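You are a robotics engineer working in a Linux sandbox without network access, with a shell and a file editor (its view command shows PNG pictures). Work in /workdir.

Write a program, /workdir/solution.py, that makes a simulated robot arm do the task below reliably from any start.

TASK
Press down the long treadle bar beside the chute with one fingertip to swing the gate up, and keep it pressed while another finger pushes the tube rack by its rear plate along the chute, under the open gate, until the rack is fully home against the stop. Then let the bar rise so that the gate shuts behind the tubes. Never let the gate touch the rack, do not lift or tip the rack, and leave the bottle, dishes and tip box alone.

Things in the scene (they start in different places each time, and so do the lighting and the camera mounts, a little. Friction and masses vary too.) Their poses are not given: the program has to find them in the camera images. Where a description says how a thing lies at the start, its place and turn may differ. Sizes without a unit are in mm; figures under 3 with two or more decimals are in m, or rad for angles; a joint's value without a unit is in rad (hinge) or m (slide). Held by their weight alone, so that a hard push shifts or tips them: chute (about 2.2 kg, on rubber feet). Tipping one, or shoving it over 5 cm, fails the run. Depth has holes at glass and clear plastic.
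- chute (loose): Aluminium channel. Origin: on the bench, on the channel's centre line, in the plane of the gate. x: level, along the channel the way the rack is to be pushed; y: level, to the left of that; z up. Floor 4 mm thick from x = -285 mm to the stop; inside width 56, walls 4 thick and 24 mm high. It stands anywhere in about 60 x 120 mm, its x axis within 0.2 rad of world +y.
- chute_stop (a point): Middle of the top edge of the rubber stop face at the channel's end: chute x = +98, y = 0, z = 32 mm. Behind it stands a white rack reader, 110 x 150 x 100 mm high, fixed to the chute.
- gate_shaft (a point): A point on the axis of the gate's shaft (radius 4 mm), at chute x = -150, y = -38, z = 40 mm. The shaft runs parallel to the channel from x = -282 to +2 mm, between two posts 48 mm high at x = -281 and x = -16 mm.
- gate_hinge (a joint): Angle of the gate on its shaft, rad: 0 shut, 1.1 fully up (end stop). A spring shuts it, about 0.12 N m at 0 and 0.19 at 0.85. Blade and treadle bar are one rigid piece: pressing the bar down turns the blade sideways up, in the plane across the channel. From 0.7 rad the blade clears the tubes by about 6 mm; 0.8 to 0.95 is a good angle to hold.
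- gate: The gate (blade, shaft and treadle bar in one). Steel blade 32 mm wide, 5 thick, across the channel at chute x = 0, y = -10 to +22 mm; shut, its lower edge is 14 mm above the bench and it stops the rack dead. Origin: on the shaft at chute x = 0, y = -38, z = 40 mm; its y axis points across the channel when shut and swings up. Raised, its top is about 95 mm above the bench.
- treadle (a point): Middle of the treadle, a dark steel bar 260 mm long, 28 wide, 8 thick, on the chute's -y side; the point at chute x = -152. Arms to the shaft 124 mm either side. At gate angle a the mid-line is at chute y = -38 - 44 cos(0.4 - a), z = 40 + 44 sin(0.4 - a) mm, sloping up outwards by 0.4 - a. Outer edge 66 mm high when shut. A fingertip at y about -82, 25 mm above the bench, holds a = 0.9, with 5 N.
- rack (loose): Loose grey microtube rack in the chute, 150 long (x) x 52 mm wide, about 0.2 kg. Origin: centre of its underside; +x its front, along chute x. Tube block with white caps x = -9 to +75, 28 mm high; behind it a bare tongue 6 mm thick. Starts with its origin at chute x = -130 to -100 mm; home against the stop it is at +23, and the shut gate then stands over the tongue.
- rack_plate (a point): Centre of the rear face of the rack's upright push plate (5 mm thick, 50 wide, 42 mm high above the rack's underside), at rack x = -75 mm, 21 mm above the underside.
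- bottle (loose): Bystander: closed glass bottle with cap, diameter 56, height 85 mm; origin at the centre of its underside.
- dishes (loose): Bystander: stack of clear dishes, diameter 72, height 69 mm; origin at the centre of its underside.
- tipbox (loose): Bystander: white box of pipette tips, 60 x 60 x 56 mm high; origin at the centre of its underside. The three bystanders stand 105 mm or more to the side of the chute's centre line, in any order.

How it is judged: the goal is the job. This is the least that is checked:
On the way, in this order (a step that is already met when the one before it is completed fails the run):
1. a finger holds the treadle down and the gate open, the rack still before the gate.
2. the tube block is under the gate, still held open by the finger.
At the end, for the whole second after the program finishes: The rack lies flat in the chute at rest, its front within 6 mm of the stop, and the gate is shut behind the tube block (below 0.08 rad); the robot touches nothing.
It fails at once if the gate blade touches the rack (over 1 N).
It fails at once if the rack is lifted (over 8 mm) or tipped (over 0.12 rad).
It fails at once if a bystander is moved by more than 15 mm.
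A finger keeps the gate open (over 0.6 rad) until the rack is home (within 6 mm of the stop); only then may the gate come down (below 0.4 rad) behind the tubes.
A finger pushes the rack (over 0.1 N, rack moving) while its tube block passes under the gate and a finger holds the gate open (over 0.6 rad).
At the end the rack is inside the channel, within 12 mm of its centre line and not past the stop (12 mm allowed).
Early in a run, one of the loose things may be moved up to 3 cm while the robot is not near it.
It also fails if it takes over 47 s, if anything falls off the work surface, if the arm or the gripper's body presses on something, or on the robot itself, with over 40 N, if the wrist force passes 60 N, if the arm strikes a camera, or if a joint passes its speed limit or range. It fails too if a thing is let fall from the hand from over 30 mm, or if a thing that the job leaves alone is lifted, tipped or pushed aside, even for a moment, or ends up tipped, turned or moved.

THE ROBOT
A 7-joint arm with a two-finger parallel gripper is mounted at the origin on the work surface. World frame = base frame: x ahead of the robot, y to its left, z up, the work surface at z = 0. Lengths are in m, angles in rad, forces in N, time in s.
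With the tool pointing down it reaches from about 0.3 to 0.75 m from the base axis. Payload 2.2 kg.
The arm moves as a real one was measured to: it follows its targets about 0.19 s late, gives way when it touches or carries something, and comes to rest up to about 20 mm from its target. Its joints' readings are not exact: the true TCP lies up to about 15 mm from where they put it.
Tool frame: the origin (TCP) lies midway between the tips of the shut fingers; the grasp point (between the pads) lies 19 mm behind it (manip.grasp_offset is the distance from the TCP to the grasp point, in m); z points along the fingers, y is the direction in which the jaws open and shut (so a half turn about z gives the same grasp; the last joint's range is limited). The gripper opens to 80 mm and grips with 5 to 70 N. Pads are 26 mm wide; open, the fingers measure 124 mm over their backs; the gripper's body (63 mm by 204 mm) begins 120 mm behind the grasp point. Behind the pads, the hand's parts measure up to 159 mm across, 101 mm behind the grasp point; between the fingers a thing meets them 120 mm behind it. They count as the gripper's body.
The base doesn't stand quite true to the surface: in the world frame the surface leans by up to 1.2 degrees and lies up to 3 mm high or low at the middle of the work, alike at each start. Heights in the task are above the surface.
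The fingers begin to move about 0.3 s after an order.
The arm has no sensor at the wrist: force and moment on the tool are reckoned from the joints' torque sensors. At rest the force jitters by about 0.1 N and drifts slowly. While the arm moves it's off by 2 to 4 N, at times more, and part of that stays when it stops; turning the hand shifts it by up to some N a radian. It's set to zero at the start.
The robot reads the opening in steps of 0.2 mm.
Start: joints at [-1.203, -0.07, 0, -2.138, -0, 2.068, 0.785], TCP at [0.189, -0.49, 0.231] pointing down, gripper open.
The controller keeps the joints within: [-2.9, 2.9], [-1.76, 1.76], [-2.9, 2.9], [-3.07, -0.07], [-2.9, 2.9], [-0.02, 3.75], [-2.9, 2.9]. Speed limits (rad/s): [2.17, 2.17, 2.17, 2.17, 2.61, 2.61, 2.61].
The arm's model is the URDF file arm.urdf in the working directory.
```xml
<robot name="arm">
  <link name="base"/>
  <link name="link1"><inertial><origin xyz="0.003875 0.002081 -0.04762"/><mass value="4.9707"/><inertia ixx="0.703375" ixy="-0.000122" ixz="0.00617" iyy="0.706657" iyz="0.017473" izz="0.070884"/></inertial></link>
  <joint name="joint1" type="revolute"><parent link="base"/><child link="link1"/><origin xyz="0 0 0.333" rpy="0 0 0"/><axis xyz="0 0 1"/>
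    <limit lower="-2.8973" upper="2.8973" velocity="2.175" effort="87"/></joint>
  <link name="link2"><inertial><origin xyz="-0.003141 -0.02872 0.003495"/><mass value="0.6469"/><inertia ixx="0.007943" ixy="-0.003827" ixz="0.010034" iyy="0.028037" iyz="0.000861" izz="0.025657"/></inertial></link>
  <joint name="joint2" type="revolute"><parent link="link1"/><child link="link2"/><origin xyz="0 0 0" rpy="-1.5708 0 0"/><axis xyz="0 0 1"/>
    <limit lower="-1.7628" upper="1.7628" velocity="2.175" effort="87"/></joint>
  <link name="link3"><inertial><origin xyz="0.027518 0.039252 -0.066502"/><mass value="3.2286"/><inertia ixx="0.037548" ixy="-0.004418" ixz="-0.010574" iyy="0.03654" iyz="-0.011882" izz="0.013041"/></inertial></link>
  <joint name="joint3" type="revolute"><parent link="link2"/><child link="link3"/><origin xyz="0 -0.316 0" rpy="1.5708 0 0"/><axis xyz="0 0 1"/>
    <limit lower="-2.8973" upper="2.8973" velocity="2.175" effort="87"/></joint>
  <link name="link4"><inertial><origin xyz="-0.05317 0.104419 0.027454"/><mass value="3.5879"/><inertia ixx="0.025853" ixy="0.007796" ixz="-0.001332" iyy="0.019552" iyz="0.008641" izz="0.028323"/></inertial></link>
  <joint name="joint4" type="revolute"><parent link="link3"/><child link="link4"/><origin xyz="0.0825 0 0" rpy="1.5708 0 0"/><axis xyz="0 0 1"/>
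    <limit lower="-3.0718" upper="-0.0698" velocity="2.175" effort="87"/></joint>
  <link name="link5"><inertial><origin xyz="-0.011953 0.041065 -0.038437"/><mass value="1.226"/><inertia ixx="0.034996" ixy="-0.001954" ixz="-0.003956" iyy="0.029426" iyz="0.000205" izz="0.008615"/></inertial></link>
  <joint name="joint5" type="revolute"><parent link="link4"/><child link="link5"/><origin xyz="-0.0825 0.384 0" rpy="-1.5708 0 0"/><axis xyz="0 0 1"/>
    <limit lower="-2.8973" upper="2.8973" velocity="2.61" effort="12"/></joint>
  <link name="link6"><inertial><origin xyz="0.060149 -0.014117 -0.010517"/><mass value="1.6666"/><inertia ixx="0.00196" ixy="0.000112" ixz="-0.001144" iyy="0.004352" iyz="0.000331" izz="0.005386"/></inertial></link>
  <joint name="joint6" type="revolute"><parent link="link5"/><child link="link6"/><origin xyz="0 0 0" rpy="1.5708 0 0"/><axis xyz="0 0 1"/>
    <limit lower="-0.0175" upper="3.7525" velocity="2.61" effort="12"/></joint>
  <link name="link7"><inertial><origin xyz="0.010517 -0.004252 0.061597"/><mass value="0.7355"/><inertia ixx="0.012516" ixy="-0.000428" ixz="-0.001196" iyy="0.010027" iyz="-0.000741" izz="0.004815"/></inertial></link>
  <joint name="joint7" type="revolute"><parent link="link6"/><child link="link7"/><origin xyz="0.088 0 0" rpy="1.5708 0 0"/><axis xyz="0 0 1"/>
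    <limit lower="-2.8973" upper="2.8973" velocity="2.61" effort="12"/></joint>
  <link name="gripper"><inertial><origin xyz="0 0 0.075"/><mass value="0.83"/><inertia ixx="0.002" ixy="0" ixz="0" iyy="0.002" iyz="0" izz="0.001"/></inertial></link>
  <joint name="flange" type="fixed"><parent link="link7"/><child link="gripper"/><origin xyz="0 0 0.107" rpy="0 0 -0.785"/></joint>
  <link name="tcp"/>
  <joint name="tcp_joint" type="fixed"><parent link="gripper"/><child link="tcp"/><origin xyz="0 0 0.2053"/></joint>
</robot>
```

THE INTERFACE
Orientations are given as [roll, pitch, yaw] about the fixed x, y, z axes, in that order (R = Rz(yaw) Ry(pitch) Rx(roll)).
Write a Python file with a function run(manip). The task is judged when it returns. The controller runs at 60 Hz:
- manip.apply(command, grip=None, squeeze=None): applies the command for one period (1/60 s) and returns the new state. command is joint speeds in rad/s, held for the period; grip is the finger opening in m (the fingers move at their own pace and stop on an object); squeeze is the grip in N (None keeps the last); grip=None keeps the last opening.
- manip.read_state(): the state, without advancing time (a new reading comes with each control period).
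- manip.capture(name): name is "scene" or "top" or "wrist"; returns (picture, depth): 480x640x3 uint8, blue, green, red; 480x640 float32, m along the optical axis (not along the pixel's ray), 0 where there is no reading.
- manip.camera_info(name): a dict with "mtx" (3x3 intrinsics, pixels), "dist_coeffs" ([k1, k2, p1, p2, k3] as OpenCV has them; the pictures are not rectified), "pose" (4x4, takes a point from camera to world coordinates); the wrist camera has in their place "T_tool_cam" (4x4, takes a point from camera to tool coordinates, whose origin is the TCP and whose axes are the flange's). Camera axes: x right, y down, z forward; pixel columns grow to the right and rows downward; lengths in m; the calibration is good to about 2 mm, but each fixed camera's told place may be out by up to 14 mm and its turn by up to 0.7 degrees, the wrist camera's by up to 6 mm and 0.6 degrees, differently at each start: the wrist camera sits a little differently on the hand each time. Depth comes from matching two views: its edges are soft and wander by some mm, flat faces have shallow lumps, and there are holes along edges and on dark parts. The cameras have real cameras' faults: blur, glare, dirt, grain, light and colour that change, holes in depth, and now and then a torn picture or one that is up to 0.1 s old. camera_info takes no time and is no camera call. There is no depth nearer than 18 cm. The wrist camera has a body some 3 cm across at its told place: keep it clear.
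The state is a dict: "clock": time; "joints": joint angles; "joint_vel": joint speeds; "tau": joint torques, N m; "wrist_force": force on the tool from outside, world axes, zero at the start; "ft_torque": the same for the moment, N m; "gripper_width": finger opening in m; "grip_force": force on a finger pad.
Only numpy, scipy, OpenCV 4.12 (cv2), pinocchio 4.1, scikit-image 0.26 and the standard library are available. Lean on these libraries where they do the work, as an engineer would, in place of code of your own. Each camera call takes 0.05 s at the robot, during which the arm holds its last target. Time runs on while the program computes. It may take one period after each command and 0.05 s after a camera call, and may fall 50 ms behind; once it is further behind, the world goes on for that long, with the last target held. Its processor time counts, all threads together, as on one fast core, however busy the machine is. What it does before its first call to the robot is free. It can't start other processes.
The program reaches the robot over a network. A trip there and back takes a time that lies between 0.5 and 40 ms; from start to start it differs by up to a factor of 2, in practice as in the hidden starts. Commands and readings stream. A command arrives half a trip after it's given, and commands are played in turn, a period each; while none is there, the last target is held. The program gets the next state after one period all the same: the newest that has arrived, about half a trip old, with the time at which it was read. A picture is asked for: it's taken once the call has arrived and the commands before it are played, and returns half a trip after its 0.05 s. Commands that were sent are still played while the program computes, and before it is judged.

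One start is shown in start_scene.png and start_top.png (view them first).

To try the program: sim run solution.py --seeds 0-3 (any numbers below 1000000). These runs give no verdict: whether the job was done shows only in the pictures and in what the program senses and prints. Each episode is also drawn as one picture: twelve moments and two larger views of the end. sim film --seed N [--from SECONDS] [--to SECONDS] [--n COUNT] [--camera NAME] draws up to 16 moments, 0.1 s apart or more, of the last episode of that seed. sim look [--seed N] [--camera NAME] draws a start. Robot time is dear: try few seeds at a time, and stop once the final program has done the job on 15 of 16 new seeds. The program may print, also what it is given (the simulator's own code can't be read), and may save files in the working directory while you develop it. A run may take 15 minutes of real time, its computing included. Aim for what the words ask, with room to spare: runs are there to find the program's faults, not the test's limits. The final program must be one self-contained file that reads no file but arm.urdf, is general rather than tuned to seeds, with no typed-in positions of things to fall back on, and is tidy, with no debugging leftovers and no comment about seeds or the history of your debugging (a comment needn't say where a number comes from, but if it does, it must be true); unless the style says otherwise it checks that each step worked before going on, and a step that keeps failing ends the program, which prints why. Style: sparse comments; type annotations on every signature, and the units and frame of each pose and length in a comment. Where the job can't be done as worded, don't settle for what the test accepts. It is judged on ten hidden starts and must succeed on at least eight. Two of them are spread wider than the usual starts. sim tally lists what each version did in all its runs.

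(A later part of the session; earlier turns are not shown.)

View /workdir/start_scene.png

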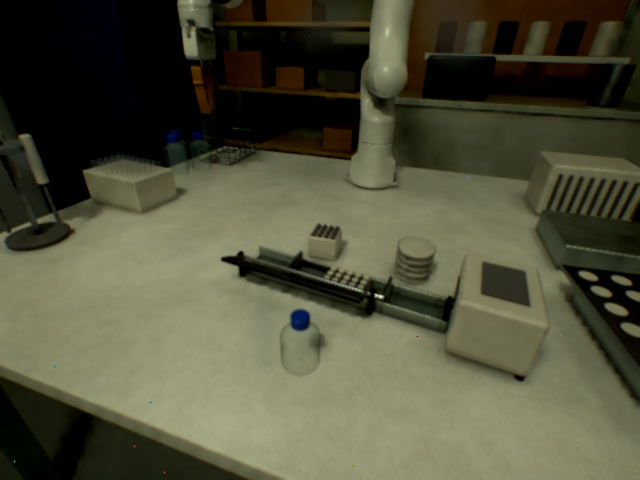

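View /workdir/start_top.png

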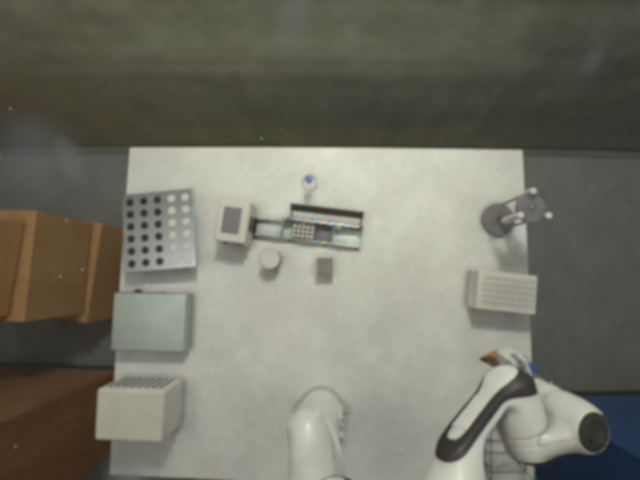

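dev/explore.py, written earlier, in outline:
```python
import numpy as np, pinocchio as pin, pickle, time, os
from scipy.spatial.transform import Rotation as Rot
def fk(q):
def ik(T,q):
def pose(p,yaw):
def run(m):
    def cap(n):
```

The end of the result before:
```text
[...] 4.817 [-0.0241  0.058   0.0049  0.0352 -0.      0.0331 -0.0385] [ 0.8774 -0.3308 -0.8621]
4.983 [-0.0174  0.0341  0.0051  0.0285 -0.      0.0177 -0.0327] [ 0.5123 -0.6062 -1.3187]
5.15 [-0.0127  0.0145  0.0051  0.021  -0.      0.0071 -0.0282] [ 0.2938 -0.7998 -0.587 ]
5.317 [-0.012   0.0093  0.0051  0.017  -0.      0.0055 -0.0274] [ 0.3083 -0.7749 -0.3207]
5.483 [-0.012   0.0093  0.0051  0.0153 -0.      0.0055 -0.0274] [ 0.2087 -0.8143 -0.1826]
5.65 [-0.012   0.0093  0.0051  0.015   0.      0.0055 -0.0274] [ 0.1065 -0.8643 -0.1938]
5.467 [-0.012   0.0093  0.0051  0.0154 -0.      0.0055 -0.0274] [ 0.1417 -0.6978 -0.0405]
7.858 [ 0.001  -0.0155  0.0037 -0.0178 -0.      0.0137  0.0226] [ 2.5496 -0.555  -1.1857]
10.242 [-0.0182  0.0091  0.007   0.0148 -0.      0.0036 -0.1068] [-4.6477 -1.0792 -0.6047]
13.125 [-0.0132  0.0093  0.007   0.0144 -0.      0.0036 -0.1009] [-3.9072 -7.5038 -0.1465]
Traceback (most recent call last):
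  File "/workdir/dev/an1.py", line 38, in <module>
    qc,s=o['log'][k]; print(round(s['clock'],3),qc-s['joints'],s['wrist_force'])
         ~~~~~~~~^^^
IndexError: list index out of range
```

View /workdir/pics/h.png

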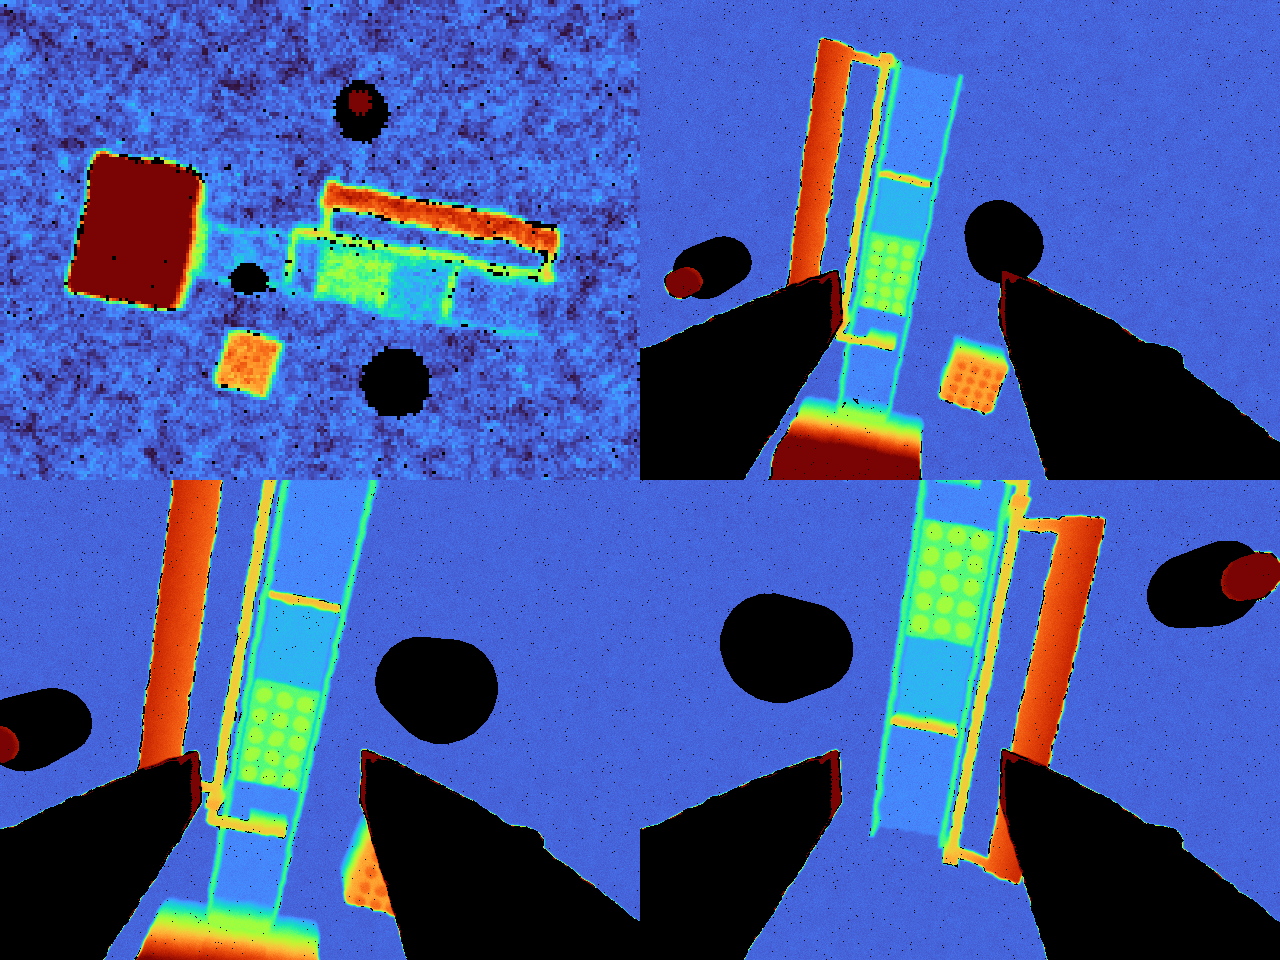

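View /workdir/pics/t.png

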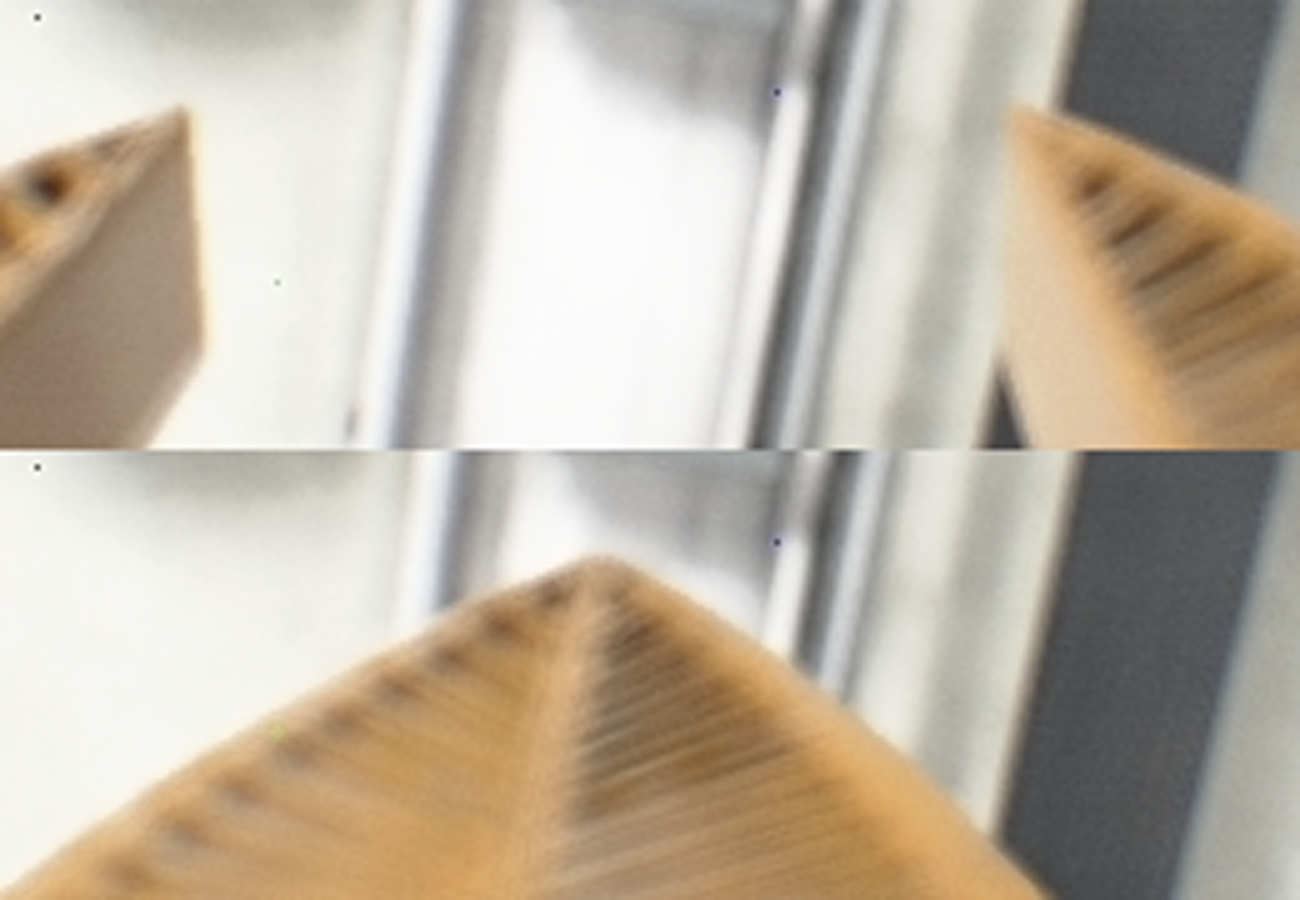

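```bash
cd /workdir; cat > dev/ident.py <<'EOF'
import pickle,numpy as np,pinocchio as pin
np.set_printoptions(precision=3,suppress=True,linewidth=180)
from scipy.signal import savgol_filter
o=pickle.load(open('dev/data/ex0.pkl','rb'))
model=pin.buildModelFromUrdf("arm.urdf"); data=model.createData(); fid=model.getFrameId("tcp")
qc=np.array([l[0] for l in o['log']]); q=np.array([l[1]['joints'] for l in o['log']]); t=np.array([l[1]['clock'] for l in o['log']])
v=savgol_filter(q,9,3,deriv=1,delta=1/60,axis=0); a=savgol_filter(q,11,3,deriv=2,delta=1/60,axis=0)
Kq=np.diag([40,30,50,25,35,25,10.]); Dq=np.diag([4,6,5,5,3,2,1.])
for kx in (400,750):
  Kx=np.diag([kx,kx,kx,15,15,15.]); Dx=np.diag([37,37,37,2,2,2.])
  print(kx)
  for k in list(range(20,200,12))+list(range(220,340,12))+[479,649,819]:
    J=pin.computeFrameJacobian(model,data,q[k],model.getFrameId('gripper'),pin.LOCAL_WORLD_ALIGNED)
    M=pin.crba(model,data,q[k]); 
    tau=(Kq+J.T@Kx@J)@(qc[k-2]-q[k])-(Dq+J.T@Dx@J)@v[k]-M@a[k]
    print(k,tau,v[k])
print(np.diff(t)[:30])
EOF
python3 dev/ident.py
```

```text
400
20 [ 1.569 -0.137  0.996  0.034  0.227 -0.017  0.397] [ 0.022 -0.     0.    -0.001  0.     0.    -0.001]
32 [ 2.861 -0.507  1.777  0.093  0.451 -0.068  0.824] [ 0.196 -0.    -0.     0.     0.     0.     0.24 ]
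44 [ 4.173 -1.217  2.806  0.202  0.57  -0.157  0.99 ] [ 0.419  0.    -0.     0.     0.     0.     0.542]
56 [ 5.27  -2.205  3.614  0.352  0.661 -0.28   1.124] [ 0.606  0.     0.006  0.     0.    -0.     0.8  ]
68 [ 5.941 -2.727  4.031  0.17   0.706 -0.514  1.202] [ 0.748 -0.014  0.012  0.     0.    -0.     0.995]
80 [ 6.076 -2.807  4.067 -0.389  0.697 -0.907  1.208] [ 0.822 -0.039  0.012  0.     0.     0.001  1.096]
92 [ 5.652 -2.817  3.738 -0.591  0.642 -0.942  1.141] [ 0.814 -0.054  0.008 -0.012 -0.    -0.034  1.084]
104 [ 4.742 -2.704  3.116 -0.504  0.541 -0.885  1.012] [ 0.724 -0.065  0.002 -0.034  0.    -0.03   0.965]
116 [ 3.514 -2.54   2.258 -0.4    0.417 -0.823  0.848] [ 0.565 -0.059 -0.    -0.036 -0.    -0.023  0.756]
128 [ 2.229 -2.376  1.301 -0.31   0.287 -0.769  0.67 ] [ 0.364 -0.044  0.    -0.029 -0.    -0.014  0.495]
140 [ 1.149 -2.279  0.433 -0.252  0.187 -0.734  0.528] [ 0.166 -0.023 -0.    -0.017 -0.    -0.006  0.235]
152 [ 0.625 -2.237 -0.112 -0.236  0.156 -0.722  0.479] [ 0.022 -0.006  0.    -0.006  0.    -0.     0.047]
164 [ 0.26  -2.191 -0.515 -0.232  0.158 -0.713  0.497] [ 0.    -0.    -0.    -0.001  0.     0.     0.004]
176 [ 0.259 -2.192 -0.516 -0.23   0.16  -0.712  0.499] [-0.    -0.    -0.    -0.    -0.    -0.     0.001]
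188 [ 0.265 -2.186 -0.512 -0.235  0.162 -0.713  0.499] [-0. -0.  0. -0. -0. -0.  0.]
220 [-0.255 -0.52  -0.762 -0.45   0.104 -0.268  0.422] [-0.     0.    -0.008 -0.013  0.     0.     0.   ]
232 [-1.244  1.228 -0.911 -0.536 -0.018  0.882  0.185] [ 0.     0.063 -0.034 -0.004 -0.     0.005 -0.   ]
244 [-1.867  1.596 -0.964 -0.104 -0.171  1.032 -0.223] [-0.055  0.247 -0.015  0.    -0.     0.249  0.   ]
256 [-1.868  1.494 -0.944  0.891 -0.302  0.977 -0.646] [-0.094  0.327 -0.002 -0.     0.     0.314 -0.024]
268 [-1.673  1.059 -0.811  1.21  -0.272  0.849 -0.61 ] [-0.087  0.296 -0.003  0.047  0.     0.234 -0.076]
280 [-1.373  0.41  -0.609  1.381 -0.243  0.724 -0.586] [-0.051  0.188  0.     0.058 -0.     0.12  -0.048]
292 [-1.192  0.019 -0.453  1.48  -0.231  0.657 -0.575] [-0.009  0.055  0.     0.032  0.     0.02  -0.01 ]
304 [-1.025 -0.294 -0.284  1.453 -0.23   0.592 -0.582] [-0.    -0.    -0.     0.012  0.     0.     0.   ]
316 [-1.044 -0.286 -0.3    1.466 -0.228  0.593 -0.58 ] [ 0.    -0.     0.     0.001 -0.     0.    -0.   ]
328 [-1.04  -0.269 -0.296  1.454 -0.229  0.592 -0.58 ] [ 0. -0. -0. -0. -0. -0.  0.]
479 [ 0.343 -1.122  0.481 -0.356  0.2    0.418  0.492] [-0.  0.  0. -0.  0. -0.  0.]
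649 [-0.981 -0.148 -0.094  1.289 -0.225  0.477 -0.577] [ 0.  0. -0.  0.  0. -0. -0.]
819 [-0.983 -0.144 -0.099  1.283 -0.223  0.474 -0.576] [-0.  0. -0.  0. -0.  0. -0.]
750
20 [ 3.284 -0.221  2.729  0.068  0.397 -0.02   0.397] [ 0.022 -0.     0.    -0.001  0.     0.    -0.001]
32 [ 7.646 -0.827  6.61   0.221  0.925 -0.077  0.824] [ 0.196 -0.    -0.     0.     0.     0.     0.24 ]
44 [11.815 -1.953 10.525  0.495  1.327 -0.178  0.99 ] [ 0.419  0.    -0.     0.     0.     0.     0.542]
56 [15.228 -3.524 13.674  0.877  1.648 -0.317  1.124] [ 0.606  0.     0.006  0.     0.    -0.     0.8  ]
68 [17.379 -4.681 15.587  0.92   1.839 -0.58   1.202] [ 0.748 -0.014  0.012  0.     0.    -0.     0.995]
80 [17.848 -4.962 15.972  0.231  1.865 -1.062  1.208] [ 0.822 -0.039  0.012  0.     0.     0.001  1.096]
92 [16.581 -4.868 14.81  -0.263  1.739 -1.198  1.141] [ 0.814 -0.054  0.008 -0.012 -0.    -0.034  1.084]
104 [13.795 -4.621 12.307 -0.269  1.47  -1.157  1.012] [ 0.724 -0.065  0.002 -0.034  0.    -0.03   0.965]
116 [10.023 -4.268  8.88  -0.185  1.098 -1.07   0.848] [ 0.565 -0.059 -0.    -0.036 -0.    -0.023  0.756]
128 [ 6.006 -3.89   5.148 -0.11   0.688 -0.984  0.67 ] [ 0.364 -0.044  0.    -0.029 -0.    -0.014  0.495]
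140 [ 2.576 -3.614  1.888 -0.062  0.34  -0.919  0.528] [ 0.166 -0.023 -0.    -0.017 -0.    -0.006  0.235]
152 [ 0.816 -3.486  0.082 -0.04   0.177 -0.888  0.479] [ 0.022 -0.006  0.    -0.006  0.    -0.     0.047]
164 [ 0.402 -3.451 -0.371 -0.011  0.173 -0.871  0.497] [ 0.    -0.    -0.    -0.001  0.     0.     0.004]
176 [ 0.401 -3.456 -0.372 -0.003  0.175 -0.87   0.499] [-0.    -0.    -0.    -0.    -0.    -0.     0.001]
188 [ 0.407 -3.451 -0.368 -0.008  0.177 -0.87   0.499] [-0. -0.  0. -0. -0. -0.  0.]
220 [-0.571 -0.556 -1.085 -0.843  0.07  -0.434  0.422] [-0.     0.    -0.008 -0.013  0.     0.     0.   ]
232 [-2.349  3.722 -2.036 -2.036 -0.136  0.768  0.185] [ 0.     0.063 -0.034 -0.004 -0.     0.005 -0.   ]
244 [-3.793  5.912 -2.916 -2.316 -0.363  0.963 -0.223] [-0.055  0.247 -0.015  0.    -0.     0.249  0.   ]
256 [-4.095  5.495 -3.179 -0.733 -0.486  1.026 -0.646] [-0.094  0.327 -0.002 -0.     0.     0.314 -0.024]
268 [-3.578  3.588 -2.709  0.74  -0.4    1.055 -0.61 ] [-0.087  0.296 -0.003  0.047  0.     0.234 -0.076]
280 [-2.619  1.264 -1.846  1.814 -0.315  1.004 -0.586] [-0.051  0.188  0.     0.058 -0.     0.12  -0.048]
292 [-1.97  -0.388 -1.224  2.495 -0.273  0.977 -0.575] [-0.009  0.055  0.     0.032  0.     0.02  -0.01 ]
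304 [-1.774 -0.724 -1.026  2.362 -0.27   0.869 -0.582] [-0.    -0.    -0.     0.012  0.     0.     0.   ]
316 [-1.794 -0.62  -1.043  2.262 -0.268  0.842 -0.58 ] [ 0.    -0.     0.     0.001 -0.     0.    -0.   ]
328 [-1.791 -0.604 -1.04   2.251 -0.269  0.842 -0.58 ] [ 0. -0. -0. -0. -0. -0.  0.]
479 [ 0.845 -1.543  0.978 -0.434  0.226  0.333  0.492] [-0.  0.  0. -0.  0. -0.  0.]
649 [-1.651 -0.405 -0.758  1.985 -0.261  0.699 -0.577] [ 0.  0. -0.  0.  0. -0. -0.]
819 [-1.655 -0.397 -0.764  1.976 -0.258  0.696 -0.576] [-0.  0. -0.  0. -0.  0. -0.]
[0.017 0.017 0.017 0.017 0.017 0.017 0.017 0.017 0.017 0.017 0.017 0.017 0.017 0.017 0.017 0.017 0.017 0.017 0.017 0.017 0.017 0.017 0.017 0.017 0.017 0.017 0.017 0.017 0.017
 0.017]
```

```bash
cd /workdir; cat > dev/plant.py <<'EOF'
import pickle,numpy as np,pinocchio as pin,sys
from collections import deque
np.set_printoptions(precision=3,suppress=True,linewidth=180)
sys.path.insert(0,'dev')
from explore import fk,ik,pose
model=pin.buildModelFromUrdf("arm.urdf"); data=model.createData(); gid=model.getFrameId('gripper'); tid=model.getFrameId('tcp')
Kq=np.diag([40,30,50,25,35,25,10.]); Dq=np.diag([4,6,5,5,3,2,1.]);Kx=np.diag([400,400,400,15,15,15.]); Dx=np.diag([37,37,37,2,2,2.])
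Fc=np.array([.8,1.1,.6,.9,.6,.65,.53]); Fv=np.array([1.5,1,1,1,.5,.5,.6]); bias=np.array([-.2,-1,0,.5,0,0,0])
class Plant:
    def __init__(s,q,delay): s.q=q.copy(); s.v=np.zeros(7); s.buf=deque([q.copy()]*delay); s.F=np.zeros(3)
    def step(s,tg):
        s.buf.append(tg.copy()); tg=s.buf.popleft(); dt=1/240
        J=pin.computeFrameJacobian(model,data,s.q,gid,pin.LOCAL_WORLD_ALIGNED).copy(); Jt=pin.computeFrameJacobian(model,data,s.q,tid,pin.LOCAL_WORLD_ALIGNED)
        M=pin.crba(model,data,s.q)+0.15*np.eye(7); K=Kq+J.T@Kx@J; D=Dq+J.T@Dx@J+np.diag(Fv)
        A=M+dt*D
        for _ in range(4):
            b=M@s.v+dt*(K@(tg-s.q)-bias+Jt[:3].T@s.F); v=s.v.copy()
            for it in range(8):
                for i in range(7):
                    r=b[i]-A[i]@v+A[i,i]*v[i]; v[i]=np.sign(r)*max(abs(r)-dt*Fc[i],0)/A[i,i]
            s.v=v; s.q=s.q+dt*v
if __name__=='__main__':
    o=pickle.load(open('dev/data/ex0.pkl','rb'))
    p=Plant(o['log'][0][1]['joints'],2)
    for k in range(340):
        p.step(o['log'][k][0])
        if k%30==0: print(k,p.q-o['log'][k][1]['joints'])
    q0=ik(pose([.55,-.18,.09],1.57),np.array([0,0,0,-2.1,0,2.1,-.8]))
    way=[([.55,-.18,.09],0.5),([.55,-.18,.024],2.2),([.55,-.18,.024],1),([.55,-.02,.024],5),([.55,-.02,.024],1),([.55,-.03,.09],2)]
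    ref=[];P=[];cur=np.array(way[0][0]);q=q0
    for w,d in way:
        w=np.array(w)
        for u in np.linspace(0,1,int(d*60)):
            u=u*u*(3-2*u); pp=cur+(w-cur)*u; P.append(pp)
            for _ in range(2):
                T=pose(pp,1.57);M=fk(q); e=np.r_[T[:3,3]-M[:3,3], pin.log3(T[:3,:3]@M[:3,:3].T)]
                q=q+np.linalg.pinv(pin.computeFrameJacobian(model,data,q,tid,pin.LOCAL_WORLD_ALIGNED))@e
            ref.append(q)
        cur=w
    ref=np.array(ref);vr=np.gradient(ref,axis=0)*60
    for delay in (2,5):
      for Kp,Kd,Ki in [(0,0,3),(1,.1,6),(1.5,.15,8),(2,.2,10),(2,.1,10),(3,.25,15),(2,.2,20)]:
        p=Plant(q0,delay);I=np.zeros(7);E=[];R=[]
        for k in range(len(ref)):
            e=ref[k]-p.q; I+=Ki*e/60
            p.step(ref[k]+0.19*vr[k]+Kp*e+Kd*(vr[k]-p.v)+I)
            X=fk(p.q); c=np.clip((0.06-X[2,3])/0.036,0,1); p.F=np.array([2*c,-4*c*(k>225)*(k<560),(3+2*c)*(c>0)])
            E.append(X[:3,3]-P[k]);R.append(pin.log3(X[:3,:3]@pose(P[k],1.57)[:3,:3].T))
        E=np.array(E)*1000;print(delay,Kp,Kd,Ki,abs(E).max(0),E.std(0),abs(np.array(R)).max(0))
EOF
python3 dev/plant.py
```

```text
0 [0. 0. 0. 0. 0. 0. 0.]
30 [ 0.008 -0.    -0.     0.     0.    -0.     0.004]
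60 [ 0.027 -0.     0.004  0.     0.     0.     0.02 ]
90 [ 0.033 -0.008  0.004 -0.004 -0.    -0.008  0.028]
120 [ 0.019 -0.006  0.002 -0.003  0.    -0.005  0.019]
150 [ 0.    -0.001  0.002  0.001  0.    -0.003  0.004]
180 [-0.001 -0.     0.001  0.002  0.    -0.003  0.   ]
210 [-0.001 -0.     0.001  0.002  0.    -0.003  0.   ]
240 [-0.004  0.009  0.001  0.002  0.     0.006  0.   ]
270 [-0.007  0.012  0.002  0.002  0.     0.01  -0.004]
300 [-0.003  0.     0.003  0.001 -0.     0.001 -0.003]
330 [-0.004  0.     0.003  0.    -0.     0.001 -0.003]
2 0 0 3 [7.376 9.048 5.976] [1.882 2.143 1.553] [0.008 0.016 0.016]
2 1 0.1 6 [4.36  4.395 2.426] [0.949 1.092 0.624] [0.005 0.009 0.009]
2 1.5 0.15 8 [3.128 3.481 1.706] [0.717 0.876 0.455] [0.004 0.007 0.007]
2 2 0.2 10 [2.453 2.928 1.316] [0.575 0.745 0.366] [0.003 0.006 0.006]
2 2 0.1 10 [2.344 3.736 1.706] [0.568 0.766 0.409] [0.003 0.007 0.006]
2 3 0.25 15 [2.472 2.482 1.223] [0.474 0.587 0.309] [0.003 0.006 0.004]
2 2 0.2 20 [1.685 2.909 1.093] [0.367 0.613 0.36 ] [0.003 0.005 0.005]
5 0 0 3 [8.381 8.49  5.483] [2.22  2.356 1.582] [0.009 0.017 0.017]
5 1 0.1 6 [5.085 5.459 2.982] [1.016 1.187 0.658] [0.005 0.011 0.009]
5 1.5 0.15 8 [5.025 4.881 2.554] [0.917 0.952 0.552] [0.004 0.009 0.008]
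5 2 0.2 10 [1493.611  986.184 1200.976] [364.642 251.125 337.729] [2.986 3.06  3.039]
5 2 0.1 10 [5.505 4.566 3.638] [1.054 1.466 0.773] [0.003 0.013 0.008]
5 3 0.25 15 [1562.006 1015.014 1251.978] [384.563 301.326 355.781] [3.089 3.053 3.015]
5 2 0.2 20 [4.636 3.71  3.726] [1.179 1.153 0.873] [0.004 0.012 0.007]
```

```bash
cd /workdir; cat > solution.py <<'EOF'
"""Hold the treadle down with one finger while the other pushes the rack home.

Units are m, rad, N and s. A pose a_T_b (4x4) takes points from frame b to frame a.
"World" is the base frame as the joint readings give it. The hand works with tool x
along chute x, so the +y finger is on the treadle and the wrist camera looks ahead.
"""
from dataclasses import dataclass
from typing import Any, Callable

import cv2
import numpy as np
import pinocchio as pin
from scipy.optimize import least_squares
from scipy.spatial.transform import Rotation
from scipy.special import expit

Array = np.ndarray
DT = 1 / 60

# Chute frame, m.
SHAFT_Y, SHAFT_Z = -0.038, 0.040
TREADLE_X = (-0.282, -0.022)
RACK_HOME = 0.023
RACK_START = (-0.180, -0.075)
PRESS_Y = -0.078
HOVER_Z, LOOK_Z = 0.090, 0.150
# Rack frame, m.
PLATE_X = -0.075
# Tool frame, m: x of the fingertips' front corners.
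TIP_X = 0.012

TREADLE_SLOPE = 0.4  # rad, gate shut
HOLD_ANGLE = 0.9  # rad


class StepFailed(Exception):
    """A step did not work; the message says why."""


def planar(x: float, y: float, yaw: float, z: float = 0.0) -> Array:
    """Pose at (x, y, z) m in its parent frame, turned by yaw rad about z."""
    pose = np.eye(4)
    pose[:3, :3] = Rotation.from_euler("z", yaw).as_matrix()
    pose[:3, 3] = x, y, z
    return pose


def transform(a_T_b: Array, points: Array) -> Array:
    """Points (m) from frame b to frame a."""
    return points @ a_T_b[:3, :3].T + a_T_b[:3, 3]


def treadle_top(y: Array | float, angle: float) -> Array | float:
    """Chute z (m) of the treadle's upper face at chute y (m) and a gate angle (rad)."""
    slope = TREADLE_SLOPE - angle
    return SHAFT_Z + (SHAFT_Y - y) * np.tan(slope) + 0.004 / np.cos(slope)


def model_height(x: Array, y: Array, rack_x: float, angle: float, blur: float) -> Array:
    """Height of chute, gate and rack at (x, y), edges softened by blur; chute frame, m."""
    slope = TREADLE_SLOPE - angle
    inner, outer = SHAFT_Y - np.array([0.030, 0.058]) * np.cos(slope) + 0.004 * np.sin(slope)
    bar = treadle_top(np.clip(y, outer, SHAFT_Y), angle)
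    boxes = [  # x from, x to, y from, y to, top
        (-0.285, 0.098, -0.032, 0.032, 0.004),
        (-0.285, 0.098, -0.032, -0.028, 0.024),
        (-0.285, 0.098, 0.028, 0.032, 0.024),
        (0.098, 0.108, -0.028, 0.028, 0.032),
        (0.108, 0.218, -0.075, 0.075, 0.100),
        (-0.282, 0.002, -0.042, -0.034, 0.043),
        (-0.286, -0.276, -0.044, -0.032, 0.048),
        (-0.021, -0.011, -0.044, -0.032, 0.048),
        (*TREADLE_X, outer, inner, bar),
        (-0.279, -0.273, inner, SHAFT_Y, bar),
        (-0.031, -0.025, inner, SHAFT_Y, bar),
        (-0.003, 0.003, SHAFT_Y, 0.022, 0.043),
        (rack_x - 0.075, rack_x + 0.075, -0.026, 0.026, 0.010),
        (rack_x - 0.009, rack_x + 0.075, -0.026, 0.026, 0.030),
        (rack_x - 0.075, rack_x - 0.070, -0.025, 0.025, 0.046),
    ]
    height = np.zeros_like(x)
    for x0, x1, y0, y1, top in boxes:
        inside = np.minimum(np.minimum(x - x0, x1 - x), np.minimum(y - y0, y1 - y))
        height += np.maximum(top - height, 0) * expit(inside / blur)
    return height


class Camera:
    def __init__(self, manip: Any, name: str) -> None:
        self.manip, self.name = manip, name
        self.info = manip.camera_info(name)
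        pixels = np.dstack(np.meshgrid(np.arange(640.0), np.arange(480.0)))
        self.rays = self.rays_through(pixels).reshape(480, 640, 3)

    def rays_through(self, pixels: Array) -> Array:
        """Camera-frame rays with z = 1."""
        flat = cv2.undistortPoints(pixels.reshape(-1, 1, 2), self.info["mtx"], self.info["dist_coeffs"])
        return cv2.convertPointsToHomogeneous(flat)[:, 0]

    def cloud(self, step: int) -> Array:
        """Points (camera frame, m) from every step-th pixel of a new depth picture."""
        depth = self.manip.capture(self.name)[1][::step, ::step]
        return self.rays[::step, ::step][depth > 0] * depth[depth > 0, None]


def fit_bench(points: Array) -> Array:
    """world_T_bench: the world frame levelled to the bench seen in points (world, m)."""
    near = points[np.abs(points[:, 2]) < 0.04][::5]
    if len(near) < 200:
        raise StepFailed("the bench is not in view")
    design = np.c_[near[:, :2], np.ones(len(near))]
    error = near[:, 2] - np.percentile(near[:, 2], 35)
    for band in (0.010, 0.005, 0.003, 0.002, 0.002):
        keep = np.abs(error) < band
        plane = np.linalg.lstsq(design[keep], near[keep, 2], rcond=None)[0]
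        error = near[:, 2] - design @ plane
    pose = planar(0, 0, 0, plane[2])
    pose[:3, :3] = Rotation.from_rotvec([plane[1], -plane[0], 0]).as_matrix()
    return pose


def search_chute(points: Array, xs: tuple[float, float], ys: tuple[float, float],
                 yaws: Array) -> tuple[Array, float]:
    """Best (x, y, yaw) of the chute among points (m, z above the bench), and its rms misfit (m).

    The origin is sought within xs and ys (m), in the frame of the points.
    """
    cell, reach = 0.004, 78
    edges = [np.arange(lo - (reach + 0.5) * cell, hi + (reach + 1) * cell, cell) for lo, hi in (xs, ys)]
    count = np.histogram2d(*points[:, :2].T, edges)[0]
    total = np.histogram2d(*points[:, :2].T, edges, weights=np.clip(points[:, 2], 0, 0.12))[0]
    seen = (count > 0).astype(np.float32)
    height = (total / np.maximum(count, 1)).astype(np.float32)
    gx, gy = np.mgrid[-reach:reach + 1, -reach:reach + 1] * cell
    best = (np.zeros(3), np.inf)
    for yaw in yaws:
        x, y = gx * np.cos(yaw) + gy * np.sin(yaw), gy * np.cos(yaw) - gx * np.sin(yaw)
        area = (x > -0.30) & (x < 0.24) & (y > -0.102) & (y < np.where(x > 0.1, 0.09, 0.06))
        model = np.zeros(area.shape, np.float32)
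        model[area] = model_height(x[area], y[area], np.mean(RACK_START), 0.0, 0.002)
        area = area.astype(np.float32)
        hh, hm, mm, n = (cv2.matchTemplate(a, b, cv2.TM_CCORR) for a, b in
                         ((height ** 2, area), (height, model), (seen, model ** 2), (seen, area)))
        misfit = np.where(n > 0.2 * area.sum(), (hh - 2 * hm + mm) / (hh + mm + 1e-3), np.inf)
        i, j = np.unravel_index(np.argmin(misfit), misfit.shape)
        if misfit[i, j] < best[1]:
            best = (np.array([xs[0] + i * cell, ys[0] + j * cell, yaw]), float(misfit[i, j]))
    return best


def refine_chute(points: Array, guess: Array, blurs: tuple[float, ...]) -> tuple[Array, float]:
    """Fit (x, y, yaw, rack x, gate angle) to points (m, z above the bench) from a guess.

    Also returns the share of the raised points that the model explains.
    """
    local = transform(np.linalg.inv(planar(*guess[:3])), points)
    near = (local[:, 0] > -0.305) & (local[:, 0] < 0.09) & (local[:, 1] > -0.105) & (local[:, 1] < 0.045)
    points = points[near & (local[:, 2] < 0.08)]
    if len(points) < 1000:
        raise StepFailed("too little depth on the chute")
    points = points[np.random.default_rng(0).permutation(len(points))[:7000]]

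    def residual(p: Array, blur: float) -> Array:
        local = (points[:, :2] - p[:2]) @ np.array([[np.cos(p[2]), -np.sin(p[2])], [np.sin(p[2]), np.cos(p[2])]])
        return points[:, 2] - model_height(local[:, 0], local[:, 1], p[3], p[4], blur)

    fit = guess
    for blur in blurs:
        fit = least_squares(residual, fit, args=(blur,), loss="cauchy", f_scale=0.003 + 2 * blur,
                            x_scale=[1, 1, 8, 1, 25], ftol=2e-4, max_nfev=10).x
    raised = points[:, 2] > 0.008
    return fit, float(np.mean(np.abs(residual(fit, blurs[-1])[raised]) < 0.005))
EOF
cat > dev/an2.py <<'EOF'
import sys,pickle,time; sys.path.insert(0,'.')
from solution import *
np.set_printoptions(precision=4,suppress=True,linewidth=180)
o=pickle.load(open('dev/data/ex0.pkl','rb'))
class M:
    def camera_info(s,n): return o[n+'_info']
    def capture(s,n): return o['caps'][s.i][1:3]
m=M(); top=Camera(m,'top'); wr=Camera(m,'wrist')
m.i=1; t=time.process_time()
P=transform(top.info['pose'],top.cloud(1)); P=P[(P[:,0]>0.1)&(P[:,0]<0.95)&(abs(P[:,1])<0.6)]
B=fit_bench(P); P=transform(np.linalg.inv(B),P)
g,mis=search_chute(P,(0.3,0.8),(-0.3,0.3),np.pi/2+np.arange(-.45,.46,.05)); print(g,mis,time.process_time()-t)
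C0=B@planar(*g); rows=[]
for i in (3,6,7,8,9):
    m.i=i; t=time.process_time(); W=o['caps'][i][4]@wr.info['T_tool_cam']
    P=transform(W,wr.cloud(2)); B=fit_bench(P); P=transform(np.linalg.inv(B),P)
    g2,mis=search_chute(P,(g[0]-.06,g[0]+.06),(g[1]-.06,g[1]+.06),g[2]+np.arange(-.1,.11,.025)); t1=time.process_time()-t
    f,sc=refine_chute(P,np.r_[g2,-0.12,0],(0.003,0.001)); print(g2,mis,f,sc,t1,time.process_time()-t)
    L=transform(np.linalg.inv(B@planar(*f[:3]))@W,wr.cloud(1))
    e=[np.arange(-.11,.08,.001),np.arange(-.31,.25,.001)]
    c=np.histogram2d(L[:,1],L[:,0],e)[0]; h=np.histogram2d(L[:,1],L[:,0],e,weights=L[:,2])[0]/np.maximum(c,1)
    X,Y=np.meshgrid(e[1][:-1]+.0005,e[0][:-1]+.0005); H=model_height(X,Y,f[3],f[4],.0007)
    a=cv2.applyColorMap(np.clip(h/.11*255,0,255).astype(np.uint8),cv2.COLORMAP_TURBO);a[c==0]=0
    b=cv2.applyColorMap(np.clip((h-H)/.03*255+128,0,255).astype(np.uint8),cv2.COLORMAP_TURBO);b[c==0]=0
    rows.append(np.hstack([a,b]))
cv2.imwrite('pics/h.png',cv2.resize(np.vstack(rows),None,fx=1.5,fy=1.5,interpolation=0))
EOF
OMP_NUM_THREADS=1 OPENBLAS_NUM_THREADS=1 python3 dev/an2.py
```

View /workdir/pics/h.png

```text
[0.584  0.092  1.3708] 0.021142972633242607 0.205435698
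[0.58   0.08   1.3708] 0.07516342401504517 [ 0.5764  0.0825  1.3703 -0.105   0.0044] 0.73597180807807 0.056925764000000045 0.138079096
[0.576  0.084  1.3958] 0.15294566750526428 [ 0.5748  0.0834  1.3753 -0.1031  0.0021] 0.7059639389736477 0.05595087300000001 0.13691218500000002
[0.58   0.104  1.3958] 0.1462067812681198 [ 0.5763  0.0857  1.3755 -0.1064  0.0062] 0.6743276283618582 0.05701182399999993 0.15678829100000002
[0.572  0.084  1.3708] 0.10877048224210739 [ 0.5689  0.0797  1.3737 -0.1044  0.006 ] 0.682901820046142 0.05691962400000006 0.15201901699999998
[0.58   0.076  1.3708] 0.14819879829883575 [ 0.5748  0.0762  1.3739 -0.1073  0.0061] 0.7318686510748877 0.05653114400000003 0.14994571599999995
```

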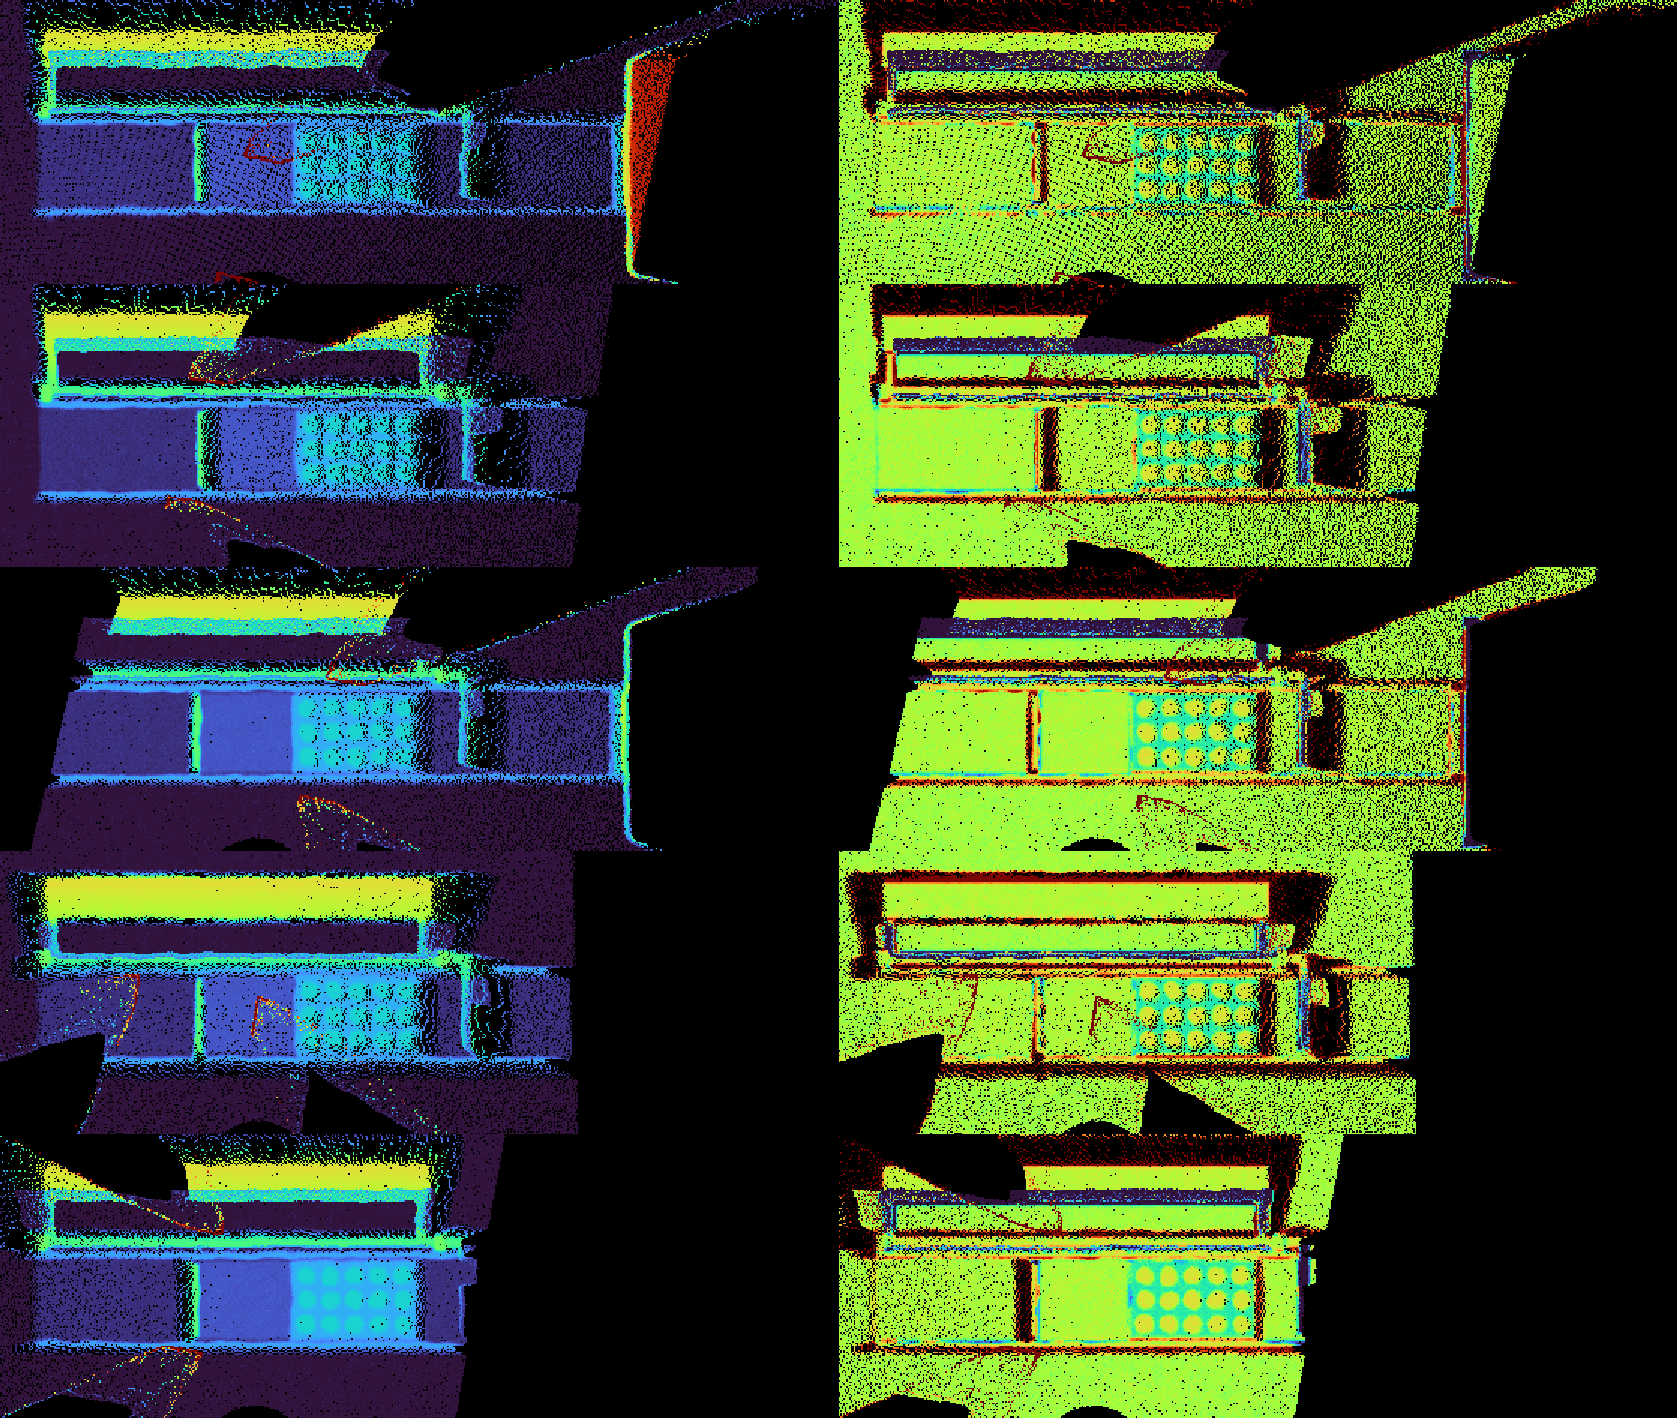

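```bash
cd /workdir; cp solution.py dev/percep0.py; cat > dev/seq0.py <<'EOF'


FLIP = np.diag([1.0, -1.0, -1.0, 1.0])

class Arm:
    def __init__(self, manip):
        self.manip = manip
        self.model = pin.buildModelFromUrdf("arm.urdf")
        self.data = self.model.createData()
        self.tcp = self.model.getFrameId("tcp")
        self.state = manip.read_state()
        self.reference = np.array(self.state["joints"])
        self.target = self.reference.copy()
        self.integral = np.zeros(7)
        self.goal = self.pose()

    def forward(self, joints):
        pin.framesForwardKinematics(self.model, self.data, joints)
        return self.data.oMf[self.tcp].homogeneous @ FLIP

    def pose(self):
        return self.forward(np.array(self.state["joints"]))

    def step(self, goal):
        self.goal = goal
        now = self.forward(self.reference)
        twist = np.r_[goal[:3, 3] - now[:3, 3], pin.log3(goal[:3, :3] @ now[:3, :3].T)]
        jacobian = pin.computeFrameJacobian(self.model, self.data, self.reference, self.tcp, pin.LOCAL_WORLD_ALIGNED)
        free = [0, 1, 3, 4, 5, 6]
        speed = np.zeros(7)
        speed[free] = np.linalg.solve(jacobian[:, free], twist) / DT
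        error = self.reference - self.state["joints"]
        self.reference = self.reference + speed * DT
        self.integral = np.clip(self.integral + 10 * error * DT, -0.15, 0.15)
        target = self.reference + 0.15 * speed + 1.5 * error + 0.1 * (speed - self.state["joint_vel"]) + self.integral
        command = np.clip((target - self.target) / DT, -1.8, 1.8)
        self.target += command * DT
        self.state = self.manip.apply(command)

    def move(self, goal, duration, settle=0.4):
        ends = [np.r_[p[:3, 3], pin.rpy.matrixToRpy(p[:3, :3])] for p in (self.goal, goal)]
        for u in np.linspace(0, 1, round(duration / DT) + 1)[1:]:
            v = ends[0] + (ends[1] - ends[0]) * (1 - np.cos(np.pi * u)) / 2
            self.step(pin.SE3(pin.rpy.rpyToMatrix(v[3:]), v[:3]).homogeneous)
        for _ in range(round(settle / DT)):
            self.step(goal)


def run(manip):
    np.set_printoptions(precision=4,suppress=True,linewidth=180)
    top, wr = Camera(manip,'top'), Camera(manip,'wrist')
    arm=Arm(manip)
    P=transform(top.info['pose'],top.cloud(1)); P=P[(P[:,0]>0.1)&(P[:,0]<0.95)&(abs(P[:,1])<0.6)]
    B=fit_bench(P); P=transform(np.linalg.inv(B),P)
    g,mis=search_chute(P,(0.3,0.8),(-0.3,0.3),np.pi/2+np.arange(-.45,.46,.05)); print(g,mis)
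    C=B@planar(*g)
    def look(guess):
        pts=wr.cloud(2); arm.state=manip.read_state()
        P=transform(arm.pose()@FLIP@wr.info['T_tool_cam'],pts); B=fit_bench(P); P=transform(np.linalg.inv(B),P)
        f,sc=refine_chute(P,guess,(0.005,0.0025,0.001)); C=B@planar(*f[:3]); H=np.linalg.inv(C)@arm.pose()
        print(round(arm.state['clock'],2),f,round(sc,2),H[:3,3],pin.rpy.matrixToRpy(H[:3,:3]))
        return f,C
    arm.move(C@planar(-0.13,-0.038,0,LOOK_Z),3.2)
    f,C=look(np.r_[g,-0.12,0])
    x=f[3]+PLATE_X-0.013-0.015
    arm.move(C@planar(x,-0.038,0,HOVER_Z),1.5)
    f,C=look(f)
    x=f[3]+PLATE_X-0.013-0.015
    arm.move(C@planar(x,-0.038,0,0.075),0.7)
    f,C=look(f)
    arm.move(C@planar(x,-0.038,0,0.024),2.2); wr.cloud(2); manip.capture('scene')
    for xx,d in ((-0.15,2.5),(-0.08,2.5),(-0.059,3)):
        arm.move(C@planar(xx,-0.038,0,0.024),d); wr.cloud(2); manip.capture('scene')
    arm.move(C@planar(-0.072,-0.038,0,0.024),0.8); wr.cloud(2)
    arm.move(C@planar(-0.072,-0.038,0,0.09),2); f[3]=0.023; look(f)
    arm.move(C@planar(-0.072,-0.038,0,0.15),1); look(f)
    NOTE['C']=C
EOF
cat > dev/rec.py <<'EOF'


NOTE={}
_run=run
def run(manip):
    import pickle,os
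    out={'caps':[],'log':[],'note':NOTE}
    class P:
        def read_state(s): return manip.read_state()
        def camera_info(s,n): out[n+'_info']=manip.camera_info(n); return out[n+'_info']
        def capture(s,n):
            s.camera_info(n); im,d=manip.capture(n); out['caps'].append((n,im,d,manip.read_state(),None)); return im,d
        def apply(s,c,**k):
            st=manip.apply(c,**k); out['log'].append((np.array(c),st)); return st
    try: _run(P())
    finally:
        k=len(os.listdir('dev/data')); print('saved',k)
        pickle.dump(out,open(f'dev/data/r{k}_{os.getpid()}.pkl','wb'))
EOF
cat dev/percep0.py dev/seq0.py dev/rec.py > dev/try0.py; sim run dev/try0.py --seeds 0; ls dev/data
```

```text
seed 0: ran (26.5 s, 1.04 s of it while the program computed)
  peaks (forces smoothed over 0.04 s; joint_speed as a share of its limit): {'wrist_N': 6.28, 'joint_speed': 0.3}
  printed:
    [0.584  0.092  1.3708] 0.021587636321783066
    3.96 [ 0.5738  0.0757  1.3752 -0.107   0.0171] 0.69 [-0.1163 -0.0462  0.1466] [ 0.0039 -0.021  -0.0021]
    6.08 [ 0.5738  0.0761  1.3733 -0.1062  0.0084] 0.74 [-0.2093 -0.0381  0.0906] [-0.0023 -0.0006  0.0054]
    7.36 [ 0.5739  0.0772  1.3747 -0.1061  0.0037] 0.72 [-0.2104 -0.0401  0.0757] [-0.0067  0.0004 -0.0015]
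    23.39 [0.5752 0.0764 1.3735 0.0225 0.0164] 0.72 [-0.0715 -0.037   0.0877] [0.0042 0.0006 0.0012]
    24.97 [0.5746 0.0748 1.3728 0.0224 0.0134] 0.73 [-0.07   -0.0364  0.1476] [0.0085 0.0003 0.002 ]
    saved 1
seed 0 drawn, picture: /workdir/pics/film_2_0.png
1 run
ex0.pkl
r1_2446.pkl
```

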